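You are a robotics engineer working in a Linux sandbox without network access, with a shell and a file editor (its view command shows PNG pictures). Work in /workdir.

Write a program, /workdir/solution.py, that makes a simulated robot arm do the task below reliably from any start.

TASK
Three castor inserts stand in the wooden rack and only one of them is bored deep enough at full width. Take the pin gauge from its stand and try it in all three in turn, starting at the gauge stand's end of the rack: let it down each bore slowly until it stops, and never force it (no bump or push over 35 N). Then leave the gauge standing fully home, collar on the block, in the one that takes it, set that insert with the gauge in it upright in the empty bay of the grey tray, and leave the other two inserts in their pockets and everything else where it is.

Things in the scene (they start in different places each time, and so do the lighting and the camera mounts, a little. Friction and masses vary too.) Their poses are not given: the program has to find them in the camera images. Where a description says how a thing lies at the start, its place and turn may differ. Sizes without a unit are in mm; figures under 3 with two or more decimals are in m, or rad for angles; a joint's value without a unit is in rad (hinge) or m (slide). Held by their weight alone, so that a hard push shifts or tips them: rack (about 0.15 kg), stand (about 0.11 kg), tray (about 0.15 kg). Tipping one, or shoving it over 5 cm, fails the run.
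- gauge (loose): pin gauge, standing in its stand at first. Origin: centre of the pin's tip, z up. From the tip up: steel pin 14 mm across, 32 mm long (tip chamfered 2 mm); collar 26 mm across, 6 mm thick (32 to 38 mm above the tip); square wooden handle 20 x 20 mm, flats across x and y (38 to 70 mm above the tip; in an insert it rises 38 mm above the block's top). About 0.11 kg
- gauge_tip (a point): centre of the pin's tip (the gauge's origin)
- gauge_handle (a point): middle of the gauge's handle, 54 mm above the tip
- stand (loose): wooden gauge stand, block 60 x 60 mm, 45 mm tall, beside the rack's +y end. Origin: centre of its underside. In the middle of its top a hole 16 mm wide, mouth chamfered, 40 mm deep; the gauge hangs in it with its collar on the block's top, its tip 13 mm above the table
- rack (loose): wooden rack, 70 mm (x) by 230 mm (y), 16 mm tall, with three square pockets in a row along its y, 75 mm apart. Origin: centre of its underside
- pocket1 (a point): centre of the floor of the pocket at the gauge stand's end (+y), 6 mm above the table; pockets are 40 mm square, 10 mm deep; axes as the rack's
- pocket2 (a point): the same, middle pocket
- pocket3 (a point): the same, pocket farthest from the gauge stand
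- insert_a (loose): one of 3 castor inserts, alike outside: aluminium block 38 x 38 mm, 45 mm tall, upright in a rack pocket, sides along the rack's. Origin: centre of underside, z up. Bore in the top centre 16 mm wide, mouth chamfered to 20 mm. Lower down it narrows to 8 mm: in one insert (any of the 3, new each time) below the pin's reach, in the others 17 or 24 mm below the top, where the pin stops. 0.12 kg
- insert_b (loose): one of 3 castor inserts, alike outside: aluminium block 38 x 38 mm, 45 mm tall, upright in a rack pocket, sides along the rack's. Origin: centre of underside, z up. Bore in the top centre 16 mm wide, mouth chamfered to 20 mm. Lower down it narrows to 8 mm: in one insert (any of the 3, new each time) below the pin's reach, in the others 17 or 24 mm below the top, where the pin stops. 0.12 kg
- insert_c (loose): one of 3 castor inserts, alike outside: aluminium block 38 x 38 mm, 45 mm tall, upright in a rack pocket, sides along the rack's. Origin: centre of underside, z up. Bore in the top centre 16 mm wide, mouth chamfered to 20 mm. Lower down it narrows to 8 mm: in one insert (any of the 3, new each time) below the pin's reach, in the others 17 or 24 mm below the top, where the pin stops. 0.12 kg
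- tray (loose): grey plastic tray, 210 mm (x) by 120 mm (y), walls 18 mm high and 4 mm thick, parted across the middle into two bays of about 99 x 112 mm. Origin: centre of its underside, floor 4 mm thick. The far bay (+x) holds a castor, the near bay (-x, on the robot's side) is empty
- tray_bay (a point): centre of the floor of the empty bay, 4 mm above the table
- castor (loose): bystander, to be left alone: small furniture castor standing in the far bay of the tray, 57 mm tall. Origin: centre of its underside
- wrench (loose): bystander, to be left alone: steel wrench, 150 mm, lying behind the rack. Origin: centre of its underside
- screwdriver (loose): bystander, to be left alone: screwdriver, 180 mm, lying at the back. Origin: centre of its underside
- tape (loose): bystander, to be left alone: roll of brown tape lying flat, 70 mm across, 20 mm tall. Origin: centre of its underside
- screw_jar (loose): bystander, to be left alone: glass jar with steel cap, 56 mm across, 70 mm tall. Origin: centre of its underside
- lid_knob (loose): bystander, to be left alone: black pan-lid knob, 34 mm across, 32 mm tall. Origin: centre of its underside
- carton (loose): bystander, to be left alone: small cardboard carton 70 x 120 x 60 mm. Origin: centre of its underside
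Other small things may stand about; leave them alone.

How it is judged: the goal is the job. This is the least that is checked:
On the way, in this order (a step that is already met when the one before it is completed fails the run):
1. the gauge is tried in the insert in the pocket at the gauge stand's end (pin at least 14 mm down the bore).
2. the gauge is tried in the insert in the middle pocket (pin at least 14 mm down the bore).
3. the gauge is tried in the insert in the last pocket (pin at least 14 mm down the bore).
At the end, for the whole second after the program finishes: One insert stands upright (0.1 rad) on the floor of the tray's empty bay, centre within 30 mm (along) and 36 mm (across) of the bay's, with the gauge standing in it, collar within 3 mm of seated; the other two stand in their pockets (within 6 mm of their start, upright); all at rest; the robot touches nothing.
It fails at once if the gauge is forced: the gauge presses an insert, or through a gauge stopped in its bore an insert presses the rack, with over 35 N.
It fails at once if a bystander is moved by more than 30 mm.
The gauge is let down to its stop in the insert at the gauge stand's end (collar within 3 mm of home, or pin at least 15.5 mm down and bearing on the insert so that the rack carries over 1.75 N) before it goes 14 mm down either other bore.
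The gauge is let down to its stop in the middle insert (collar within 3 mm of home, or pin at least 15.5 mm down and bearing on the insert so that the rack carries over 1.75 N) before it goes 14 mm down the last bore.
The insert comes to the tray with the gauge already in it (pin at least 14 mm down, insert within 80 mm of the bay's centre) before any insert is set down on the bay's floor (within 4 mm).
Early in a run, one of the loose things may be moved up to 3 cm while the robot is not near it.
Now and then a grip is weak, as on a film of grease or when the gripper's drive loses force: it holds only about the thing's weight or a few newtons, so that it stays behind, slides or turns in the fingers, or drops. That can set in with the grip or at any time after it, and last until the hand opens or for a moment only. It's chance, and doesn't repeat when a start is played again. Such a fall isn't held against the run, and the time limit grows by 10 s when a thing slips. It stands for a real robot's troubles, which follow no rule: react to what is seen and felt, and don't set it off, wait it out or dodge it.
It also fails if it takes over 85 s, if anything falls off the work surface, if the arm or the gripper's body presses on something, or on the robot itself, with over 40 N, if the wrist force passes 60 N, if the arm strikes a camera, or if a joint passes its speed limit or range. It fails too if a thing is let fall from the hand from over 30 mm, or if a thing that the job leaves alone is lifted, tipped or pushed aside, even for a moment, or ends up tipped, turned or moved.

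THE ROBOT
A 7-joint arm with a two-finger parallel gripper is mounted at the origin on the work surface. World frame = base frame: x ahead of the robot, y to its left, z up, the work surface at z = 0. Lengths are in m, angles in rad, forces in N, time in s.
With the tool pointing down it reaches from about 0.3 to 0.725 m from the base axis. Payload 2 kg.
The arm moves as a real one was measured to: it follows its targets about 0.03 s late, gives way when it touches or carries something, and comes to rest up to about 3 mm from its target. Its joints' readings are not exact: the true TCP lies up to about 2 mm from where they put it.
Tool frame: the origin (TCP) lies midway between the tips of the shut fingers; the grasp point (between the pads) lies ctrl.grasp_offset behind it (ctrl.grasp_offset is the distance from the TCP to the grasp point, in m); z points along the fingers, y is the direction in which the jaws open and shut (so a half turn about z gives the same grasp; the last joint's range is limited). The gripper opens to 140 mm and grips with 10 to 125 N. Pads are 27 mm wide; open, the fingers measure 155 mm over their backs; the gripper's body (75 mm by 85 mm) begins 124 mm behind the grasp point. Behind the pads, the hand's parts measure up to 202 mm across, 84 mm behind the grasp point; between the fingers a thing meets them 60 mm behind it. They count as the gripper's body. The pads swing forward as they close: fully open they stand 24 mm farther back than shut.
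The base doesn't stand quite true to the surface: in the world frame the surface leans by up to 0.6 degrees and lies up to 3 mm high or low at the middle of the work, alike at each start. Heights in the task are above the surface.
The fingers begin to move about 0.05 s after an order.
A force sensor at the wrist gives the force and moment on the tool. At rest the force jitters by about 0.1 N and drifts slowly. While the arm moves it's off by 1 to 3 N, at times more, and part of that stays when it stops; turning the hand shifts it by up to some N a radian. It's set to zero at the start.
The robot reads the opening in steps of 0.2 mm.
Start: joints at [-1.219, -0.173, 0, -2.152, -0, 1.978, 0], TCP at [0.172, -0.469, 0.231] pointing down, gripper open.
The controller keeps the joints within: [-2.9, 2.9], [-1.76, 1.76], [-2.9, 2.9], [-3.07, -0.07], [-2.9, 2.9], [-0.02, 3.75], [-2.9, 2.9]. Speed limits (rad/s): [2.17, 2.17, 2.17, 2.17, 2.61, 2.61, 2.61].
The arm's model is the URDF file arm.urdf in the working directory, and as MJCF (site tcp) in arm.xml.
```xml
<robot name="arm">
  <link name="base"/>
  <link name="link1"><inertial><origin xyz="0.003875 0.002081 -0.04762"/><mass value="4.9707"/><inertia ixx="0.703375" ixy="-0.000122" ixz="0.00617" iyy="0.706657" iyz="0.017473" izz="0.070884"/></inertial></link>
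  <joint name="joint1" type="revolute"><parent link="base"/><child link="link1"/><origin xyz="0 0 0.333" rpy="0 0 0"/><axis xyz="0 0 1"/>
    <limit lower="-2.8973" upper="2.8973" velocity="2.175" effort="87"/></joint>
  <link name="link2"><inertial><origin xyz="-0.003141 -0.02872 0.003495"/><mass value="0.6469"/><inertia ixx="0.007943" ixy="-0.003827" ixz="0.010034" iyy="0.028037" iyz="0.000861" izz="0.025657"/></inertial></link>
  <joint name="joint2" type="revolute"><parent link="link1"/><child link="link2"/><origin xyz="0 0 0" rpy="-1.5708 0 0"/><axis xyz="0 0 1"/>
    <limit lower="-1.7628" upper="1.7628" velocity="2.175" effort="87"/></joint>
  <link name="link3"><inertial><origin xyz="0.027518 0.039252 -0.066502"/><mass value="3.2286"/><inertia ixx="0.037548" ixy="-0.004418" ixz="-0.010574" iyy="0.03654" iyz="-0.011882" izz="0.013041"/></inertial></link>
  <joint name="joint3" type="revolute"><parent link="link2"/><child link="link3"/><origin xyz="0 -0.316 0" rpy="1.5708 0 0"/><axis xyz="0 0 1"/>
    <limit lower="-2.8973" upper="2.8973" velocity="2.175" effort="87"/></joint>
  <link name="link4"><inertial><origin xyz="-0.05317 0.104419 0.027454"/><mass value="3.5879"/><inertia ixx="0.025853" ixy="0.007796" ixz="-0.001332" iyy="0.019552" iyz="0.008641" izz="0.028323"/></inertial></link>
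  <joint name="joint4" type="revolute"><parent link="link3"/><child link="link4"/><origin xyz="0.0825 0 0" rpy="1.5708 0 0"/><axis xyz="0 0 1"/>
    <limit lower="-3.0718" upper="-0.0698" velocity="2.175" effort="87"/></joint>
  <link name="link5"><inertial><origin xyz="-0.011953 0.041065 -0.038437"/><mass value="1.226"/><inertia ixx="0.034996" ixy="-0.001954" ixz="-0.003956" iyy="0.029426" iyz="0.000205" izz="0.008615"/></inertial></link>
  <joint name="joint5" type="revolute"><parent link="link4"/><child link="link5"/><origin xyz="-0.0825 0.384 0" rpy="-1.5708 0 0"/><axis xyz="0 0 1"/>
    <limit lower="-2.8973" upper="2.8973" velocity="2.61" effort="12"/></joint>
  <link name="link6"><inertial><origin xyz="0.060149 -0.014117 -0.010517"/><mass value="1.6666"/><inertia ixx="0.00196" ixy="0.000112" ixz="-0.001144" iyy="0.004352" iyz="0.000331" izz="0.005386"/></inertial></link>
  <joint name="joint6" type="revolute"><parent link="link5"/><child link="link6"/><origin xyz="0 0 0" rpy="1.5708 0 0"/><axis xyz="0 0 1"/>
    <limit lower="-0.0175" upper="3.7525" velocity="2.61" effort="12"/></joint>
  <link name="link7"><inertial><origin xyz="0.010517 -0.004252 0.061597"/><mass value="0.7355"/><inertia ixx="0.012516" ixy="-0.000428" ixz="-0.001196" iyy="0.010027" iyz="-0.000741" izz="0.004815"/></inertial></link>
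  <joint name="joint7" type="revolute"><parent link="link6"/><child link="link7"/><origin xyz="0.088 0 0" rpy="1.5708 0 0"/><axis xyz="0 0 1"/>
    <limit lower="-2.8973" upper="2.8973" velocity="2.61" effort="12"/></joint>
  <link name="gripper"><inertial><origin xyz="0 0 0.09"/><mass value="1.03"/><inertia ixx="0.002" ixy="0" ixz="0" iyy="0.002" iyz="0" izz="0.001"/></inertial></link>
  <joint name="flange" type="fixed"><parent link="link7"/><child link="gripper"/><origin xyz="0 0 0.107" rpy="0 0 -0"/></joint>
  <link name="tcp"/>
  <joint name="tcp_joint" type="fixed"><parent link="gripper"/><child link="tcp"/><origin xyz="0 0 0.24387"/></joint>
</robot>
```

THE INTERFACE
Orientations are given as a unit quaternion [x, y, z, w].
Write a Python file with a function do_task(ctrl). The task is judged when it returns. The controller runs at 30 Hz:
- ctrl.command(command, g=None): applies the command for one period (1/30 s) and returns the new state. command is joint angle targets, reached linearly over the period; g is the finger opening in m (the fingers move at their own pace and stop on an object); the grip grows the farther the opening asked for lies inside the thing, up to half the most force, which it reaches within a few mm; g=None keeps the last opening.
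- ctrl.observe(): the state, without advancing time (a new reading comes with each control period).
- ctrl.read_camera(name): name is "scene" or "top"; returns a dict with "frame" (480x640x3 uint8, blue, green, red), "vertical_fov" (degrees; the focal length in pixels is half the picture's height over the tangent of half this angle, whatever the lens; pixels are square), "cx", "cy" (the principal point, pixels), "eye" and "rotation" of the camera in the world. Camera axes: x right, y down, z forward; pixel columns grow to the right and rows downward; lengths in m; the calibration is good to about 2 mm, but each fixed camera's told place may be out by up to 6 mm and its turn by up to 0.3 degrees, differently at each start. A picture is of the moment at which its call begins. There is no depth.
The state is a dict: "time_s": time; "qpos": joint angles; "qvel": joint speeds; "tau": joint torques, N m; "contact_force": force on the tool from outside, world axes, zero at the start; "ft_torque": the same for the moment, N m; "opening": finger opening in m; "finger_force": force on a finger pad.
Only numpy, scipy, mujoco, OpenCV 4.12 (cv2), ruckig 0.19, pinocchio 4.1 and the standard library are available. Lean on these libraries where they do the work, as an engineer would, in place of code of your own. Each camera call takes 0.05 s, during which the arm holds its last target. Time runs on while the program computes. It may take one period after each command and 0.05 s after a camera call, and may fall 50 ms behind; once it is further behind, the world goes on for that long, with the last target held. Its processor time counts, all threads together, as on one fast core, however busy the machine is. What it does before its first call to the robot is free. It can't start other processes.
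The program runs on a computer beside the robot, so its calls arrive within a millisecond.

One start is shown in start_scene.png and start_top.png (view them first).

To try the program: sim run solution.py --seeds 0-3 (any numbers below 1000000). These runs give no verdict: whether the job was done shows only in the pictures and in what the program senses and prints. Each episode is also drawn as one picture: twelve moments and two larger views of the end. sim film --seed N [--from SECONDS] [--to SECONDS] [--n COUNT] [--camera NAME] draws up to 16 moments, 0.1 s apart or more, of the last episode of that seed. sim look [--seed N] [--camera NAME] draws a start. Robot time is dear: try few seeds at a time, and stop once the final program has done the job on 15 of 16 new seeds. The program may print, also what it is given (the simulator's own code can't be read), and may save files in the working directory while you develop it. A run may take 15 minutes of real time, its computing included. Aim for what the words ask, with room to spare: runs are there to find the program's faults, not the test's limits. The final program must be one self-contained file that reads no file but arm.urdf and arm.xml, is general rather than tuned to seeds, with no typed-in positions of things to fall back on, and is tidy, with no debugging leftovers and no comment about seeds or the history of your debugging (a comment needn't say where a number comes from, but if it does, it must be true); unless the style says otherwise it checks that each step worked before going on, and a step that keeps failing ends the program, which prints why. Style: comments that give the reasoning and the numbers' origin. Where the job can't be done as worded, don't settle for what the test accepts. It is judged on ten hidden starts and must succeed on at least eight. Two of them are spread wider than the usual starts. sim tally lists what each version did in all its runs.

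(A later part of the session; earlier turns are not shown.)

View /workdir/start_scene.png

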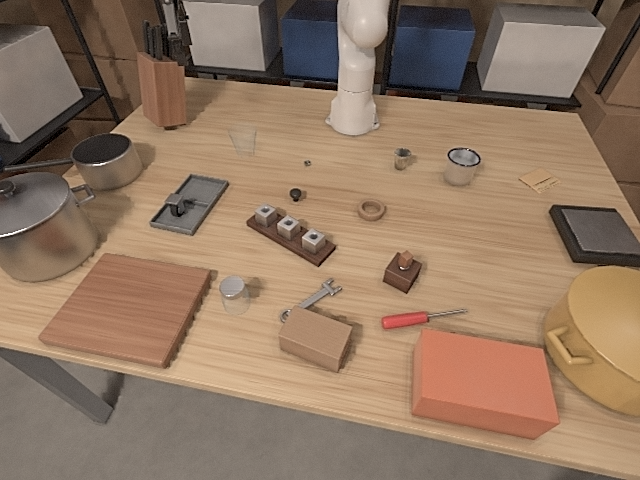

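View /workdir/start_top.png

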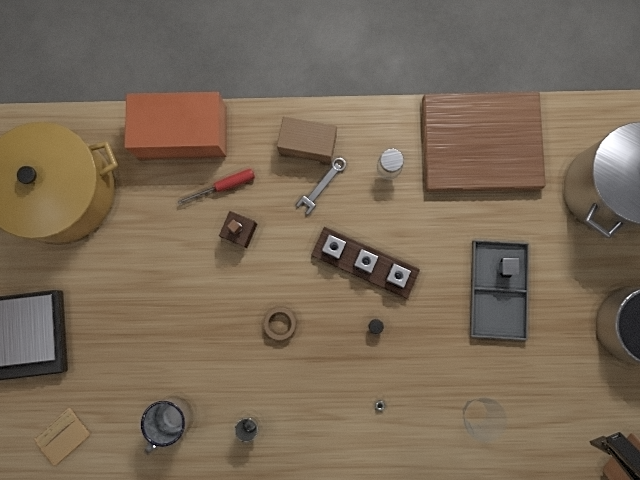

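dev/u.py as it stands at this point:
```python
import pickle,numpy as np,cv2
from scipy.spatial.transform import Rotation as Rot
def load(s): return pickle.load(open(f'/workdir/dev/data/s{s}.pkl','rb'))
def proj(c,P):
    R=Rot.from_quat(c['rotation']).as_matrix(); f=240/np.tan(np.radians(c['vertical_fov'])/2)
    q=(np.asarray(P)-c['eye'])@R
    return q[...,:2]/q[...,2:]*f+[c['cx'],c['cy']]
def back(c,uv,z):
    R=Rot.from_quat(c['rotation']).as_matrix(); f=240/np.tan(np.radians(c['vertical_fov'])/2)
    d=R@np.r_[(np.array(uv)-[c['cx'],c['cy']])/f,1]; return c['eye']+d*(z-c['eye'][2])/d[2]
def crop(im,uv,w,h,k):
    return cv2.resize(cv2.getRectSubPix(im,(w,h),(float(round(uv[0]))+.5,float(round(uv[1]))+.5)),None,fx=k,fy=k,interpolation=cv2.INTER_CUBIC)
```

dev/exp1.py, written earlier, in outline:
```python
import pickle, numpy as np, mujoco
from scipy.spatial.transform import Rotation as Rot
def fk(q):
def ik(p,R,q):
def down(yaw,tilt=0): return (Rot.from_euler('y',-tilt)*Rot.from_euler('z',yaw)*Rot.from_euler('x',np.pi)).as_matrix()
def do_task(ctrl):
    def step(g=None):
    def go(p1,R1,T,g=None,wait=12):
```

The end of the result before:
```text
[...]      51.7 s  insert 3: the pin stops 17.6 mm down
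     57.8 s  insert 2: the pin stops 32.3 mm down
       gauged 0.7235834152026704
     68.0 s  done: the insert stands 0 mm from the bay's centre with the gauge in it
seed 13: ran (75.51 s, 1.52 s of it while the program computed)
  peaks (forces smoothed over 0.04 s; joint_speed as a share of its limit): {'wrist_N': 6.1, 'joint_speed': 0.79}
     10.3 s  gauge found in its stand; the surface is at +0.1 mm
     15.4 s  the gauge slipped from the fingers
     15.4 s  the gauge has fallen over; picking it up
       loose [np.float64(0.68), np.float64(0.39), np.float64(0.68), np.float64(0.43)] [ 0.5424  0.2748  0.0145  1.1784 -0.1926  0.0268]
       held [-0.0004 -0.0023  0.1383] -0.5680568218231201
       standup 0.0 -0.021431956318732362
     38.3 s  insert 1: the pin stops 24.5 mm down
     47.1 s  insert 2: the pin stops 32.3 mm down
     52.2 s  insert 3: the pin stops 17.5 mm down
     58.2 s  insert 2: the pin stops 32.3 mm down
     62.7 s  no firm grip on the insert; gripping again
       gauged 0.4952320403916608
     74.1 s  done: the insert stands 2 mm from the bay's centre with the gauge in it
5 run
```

```bash
cd /workdir; python - <<'E'
import sys; sys.path.insert(0,'dev')
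from u import *
from exp1 import fk
for s,a,b,n in ((9,41.5,53,5),):
    log,pics=pickle.load(open(f'dev/data/run{s}.pkl','rb')); print('seed',s)
    for q,g,st in [x for x in log if a<x[2]['time_s']<b][::n]: print('  ',round(st['time_s'],2),round(1e3*st['opening'],1),round(st['finger_force'],1),np.round(1e3*fk(st['qpos'])[0],1),np.round(st['contact_force'],1))
    m=max(log,key=lambda x:np.linalg.norm(x[2]['contact_force']))[2]; print(m['time_s'],m['contact_force'],fk(m['qpos'])[0],m['opening'])
E
sim film --seed 10 --from 19 --to 38 --n 12; sim film --seed 9 --from 43 --to 53 --n 4
```

```text
seed 9
   41.52 0.0 0.0 [555.1  72.4 101.7] [ 0.1  0.1 -0.1]
   41.69 0.0 0.0 [555.2  72.4  99.4] [ 0.3 -0.3 -0.3]
   41.86 0.0 1.2 [555.2  72.4  97.2] [-0.3  0.3  1.9]
   42.02 0.0 2.1 [556.   72.5  96.9] [-0.2  0.5  4.3]
   42.19 0.0 2.3 [556.3  72.5  96.8] [-0.3  0.2  4.2]
   42.36 0.0 2.3 [556.3  72.5  96.8] [-0.2  0.3  4.1]
   42.52 0.0 0.4 [555.6  72.4  97.3] [0.  0.  0.5]
   42.69 26.6 0.0 [554.7  72.3  97.5] [-0.1 -0.2 -0.2]
   42.86 40.1 0.0 [554.6  72.3  97.4] [-0.1  0.2  0.1]
   43.02 40.1 0.0 [554.8  72.4  97.9] [-0.2  0.  -0.5]
   43.19 40.1 0.0 [554.8  72.4  98.6] [ 0.2  0.3 -0.2]
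   43.36 40.1 0.0 [553.9  72.2  96.6] [-0.8  0.1  0.1]
   43.52 40.1 0.0 [554.8  72.3  89.4] [-0.8  0.  -1.2]
   43.69 40.1 0.0 [555.   72.4  83.8] [-0.2 -0.1  0.3]
   43.86 40.1 0.0 [554.9  72.3  78.2] [-1.   0.4  0.4]
   44.02 40.1 0.0 [555.2  72.4  72.1] [-0.1 -0.2  0.3]
   44.19 40.1 0.0 [555.1  72.3  66.9] [-0.5 -0.3 -1. ]
   44.36 40.1 0.0 [555.4  72.4  66.5] [-0.4  0.  -0.4]
   44.52 26.3 0.0 [555.4  72.4  66.5] [-0.3 -0.2 -0. ]
   44.69 21.4 0.1 [555.4  72.4  66.5] [ 0.1  0.3 -0.2]
   44.86 17.6 61.8 [555.5  72.3  66.7] [-0.1 -0.2  1.9]
   45.02 17.6 61.3 [555.6  72.4  66.8] [-0.1  0.1 -0.1]
   45.19 17.6 61.3 [555.8  72.4  67.5] [ 0.2 -0.3 -2.1]
   45.36 17.6 61.3 [555.4  72.5  74. ] [-0.1 -0.1 -0.8]
   45.52 17.6 61.3 [554.5  72.4  74.5] [-0.   0.1 -1.8]
   45.69 17.6 61.3 [556.1  72.5  80.7] [-0.1  0.5 -2.1]
   45.86 17.6 61.3 [555.8  72.6 102.1] [-0.2  0.5 -0.4]
   46.02 17.6 61.3 [555.4  72.5 116.7] [ 0.2 -0.2 -1.2]
   46.19 17.6 61.3 [555.1  72.5 123.2] [-1.1  0.3 -0.7]
   46.36 17.6 61.3 [554.4  72.2 122. ] [-0.1  0.5 -1. ]
   46.52 17.6 61.3 [555.7  62.8 122.1] [-0.   2.7 -1.1]
   46.69 19.6 12.3 [559.6  37.  122.3] [-1.2 -0.2 -1.1]
   46.86 19.6 12.1 [563.9  10.2 121.9] [ 0.3 -1.2 -1.7]
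   47.02 19.6 12.1 [565.9  -2.3 121.9] [-0.6 -1.3 -1.8]
   47.24 19.6 12.1 [566.1  -0.7 122.2] [-0.3  0.3 -1.1]
   47.41 19.6 12.1 [566.1  -0.9 122.2] [-0.5  0.1 -0.9]
   47.58 19.6 12.1 [566.1  -1.6 122.3] [-0.2 -0.3 -0.8]
   47.74 19.6 12.1 [565.2  -1.7 119.8] [-0.1  1.  -1.2]
   47.91 19.6 12.1 [566.   -1.7 112.6] [-0.2 -0.1 -2. ]
   48.08 19.6 12.1 [566.   -1.7 107.2] [-0.3  0.3 -0.5]
   48.24 19.6 12.1 [565.9  -1.8 101.4] [-0.6  0.3 -0.4]
   48.41 19.6 12.1 [566.2  -1.8  95.4] [-0.2 -0.1 -1.9]
   48.58 19.6 12.1 [566.2  -1.8  92.6] [-0.2  0.3 -1.2]
   48.74 19.6 12.1 [566.   -1.8  91. ] [-0.3  0.1 -1.2]
   48.91 19.6 12.1 [566.2  -1.8  88.1] [-0.3 -0.3 -1.5]
   49.08 19.6 12.1 [566.1  -1.8  86. ] [ 0.2  0.2 -1. ]
   49.24 19.6 12.1 [566.   -1.8  83.6] [-0.5  0.  -0.7]
   49.41 19.6 12.1 [566.1  -1.8  81.3] [-0.7  0.2 -1.1]
   49.58 19.6 12.1 [566.1  -1.8  79. ] [-0.1 -0.  -0.8]
   49.74 19.6 12.1 [566.1  -1.8  76.7] [-0.5  0.7 -1.2]
   49.91 19.6 12.1 [566.   -1.8  74.3] [-0.6 -0.2 -1.2]
   50.08 19.6 12.1 [566.1  -1.7  72. ] [-0.4 -0.1 -1.1]
   50.24 19.6 12.1 [566.   -1.8  69.6] [-0.3  0.1 -1.2]
   50.41 19.6 12.1 [566.1  -1.8  67.4] [-0.   0.2 -0.8]
   50.58 19.6 12.1 [566.1  -1.9  65. ] [-0.2  0.2 -1.1]
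   50.74 19.6 12.1 [566.   -1.8  62.7] [-0.6  0.1 -1.3]
   50.91 19.6 12.1 [566.   -1.8  60.3] [-0.6  0.4 -1.2]
   51.08 19.6 12.4 [566.3  -1.8  58.3] [-0.2 -0.   0.8]
   51.24 19.6 12.1 [566.4  -1.8  57.5] [0.  0.2 1.2]
   51.41 19.6 11.0 [566.8  -1.8  56.6] [-0.7 -0.   3.2]
   51.58 20.9 0.8 [566.8  -1.8  56.6] [ 0.2 -0.2  1.8]
   51.74 21.4 3.6 [566.8  -2.1  56.4] [-1.2  0.2  7.2]
   51.91 21.6 6.0 [566.7  -2.   56.3] [-2.2  0.3 11.8]
   52.08 21.6 8.2 [566.7  -2.   56.1] [-3.1  0.6 16.3]
   52.24 21.6 8.1 [566.6  -2.1  56.1] [-2.6  0.4 16.4]
52.1083 [-2.82323029  0.38516881 16.44956902] [ 0.56657341 -0.00207324  0.05602569] 0.0216
picture: /workdir/pics/part_4_10.png
picture: /workdir/pics/part_5_9.png
```

View /workdir/pics/part_4_10.png

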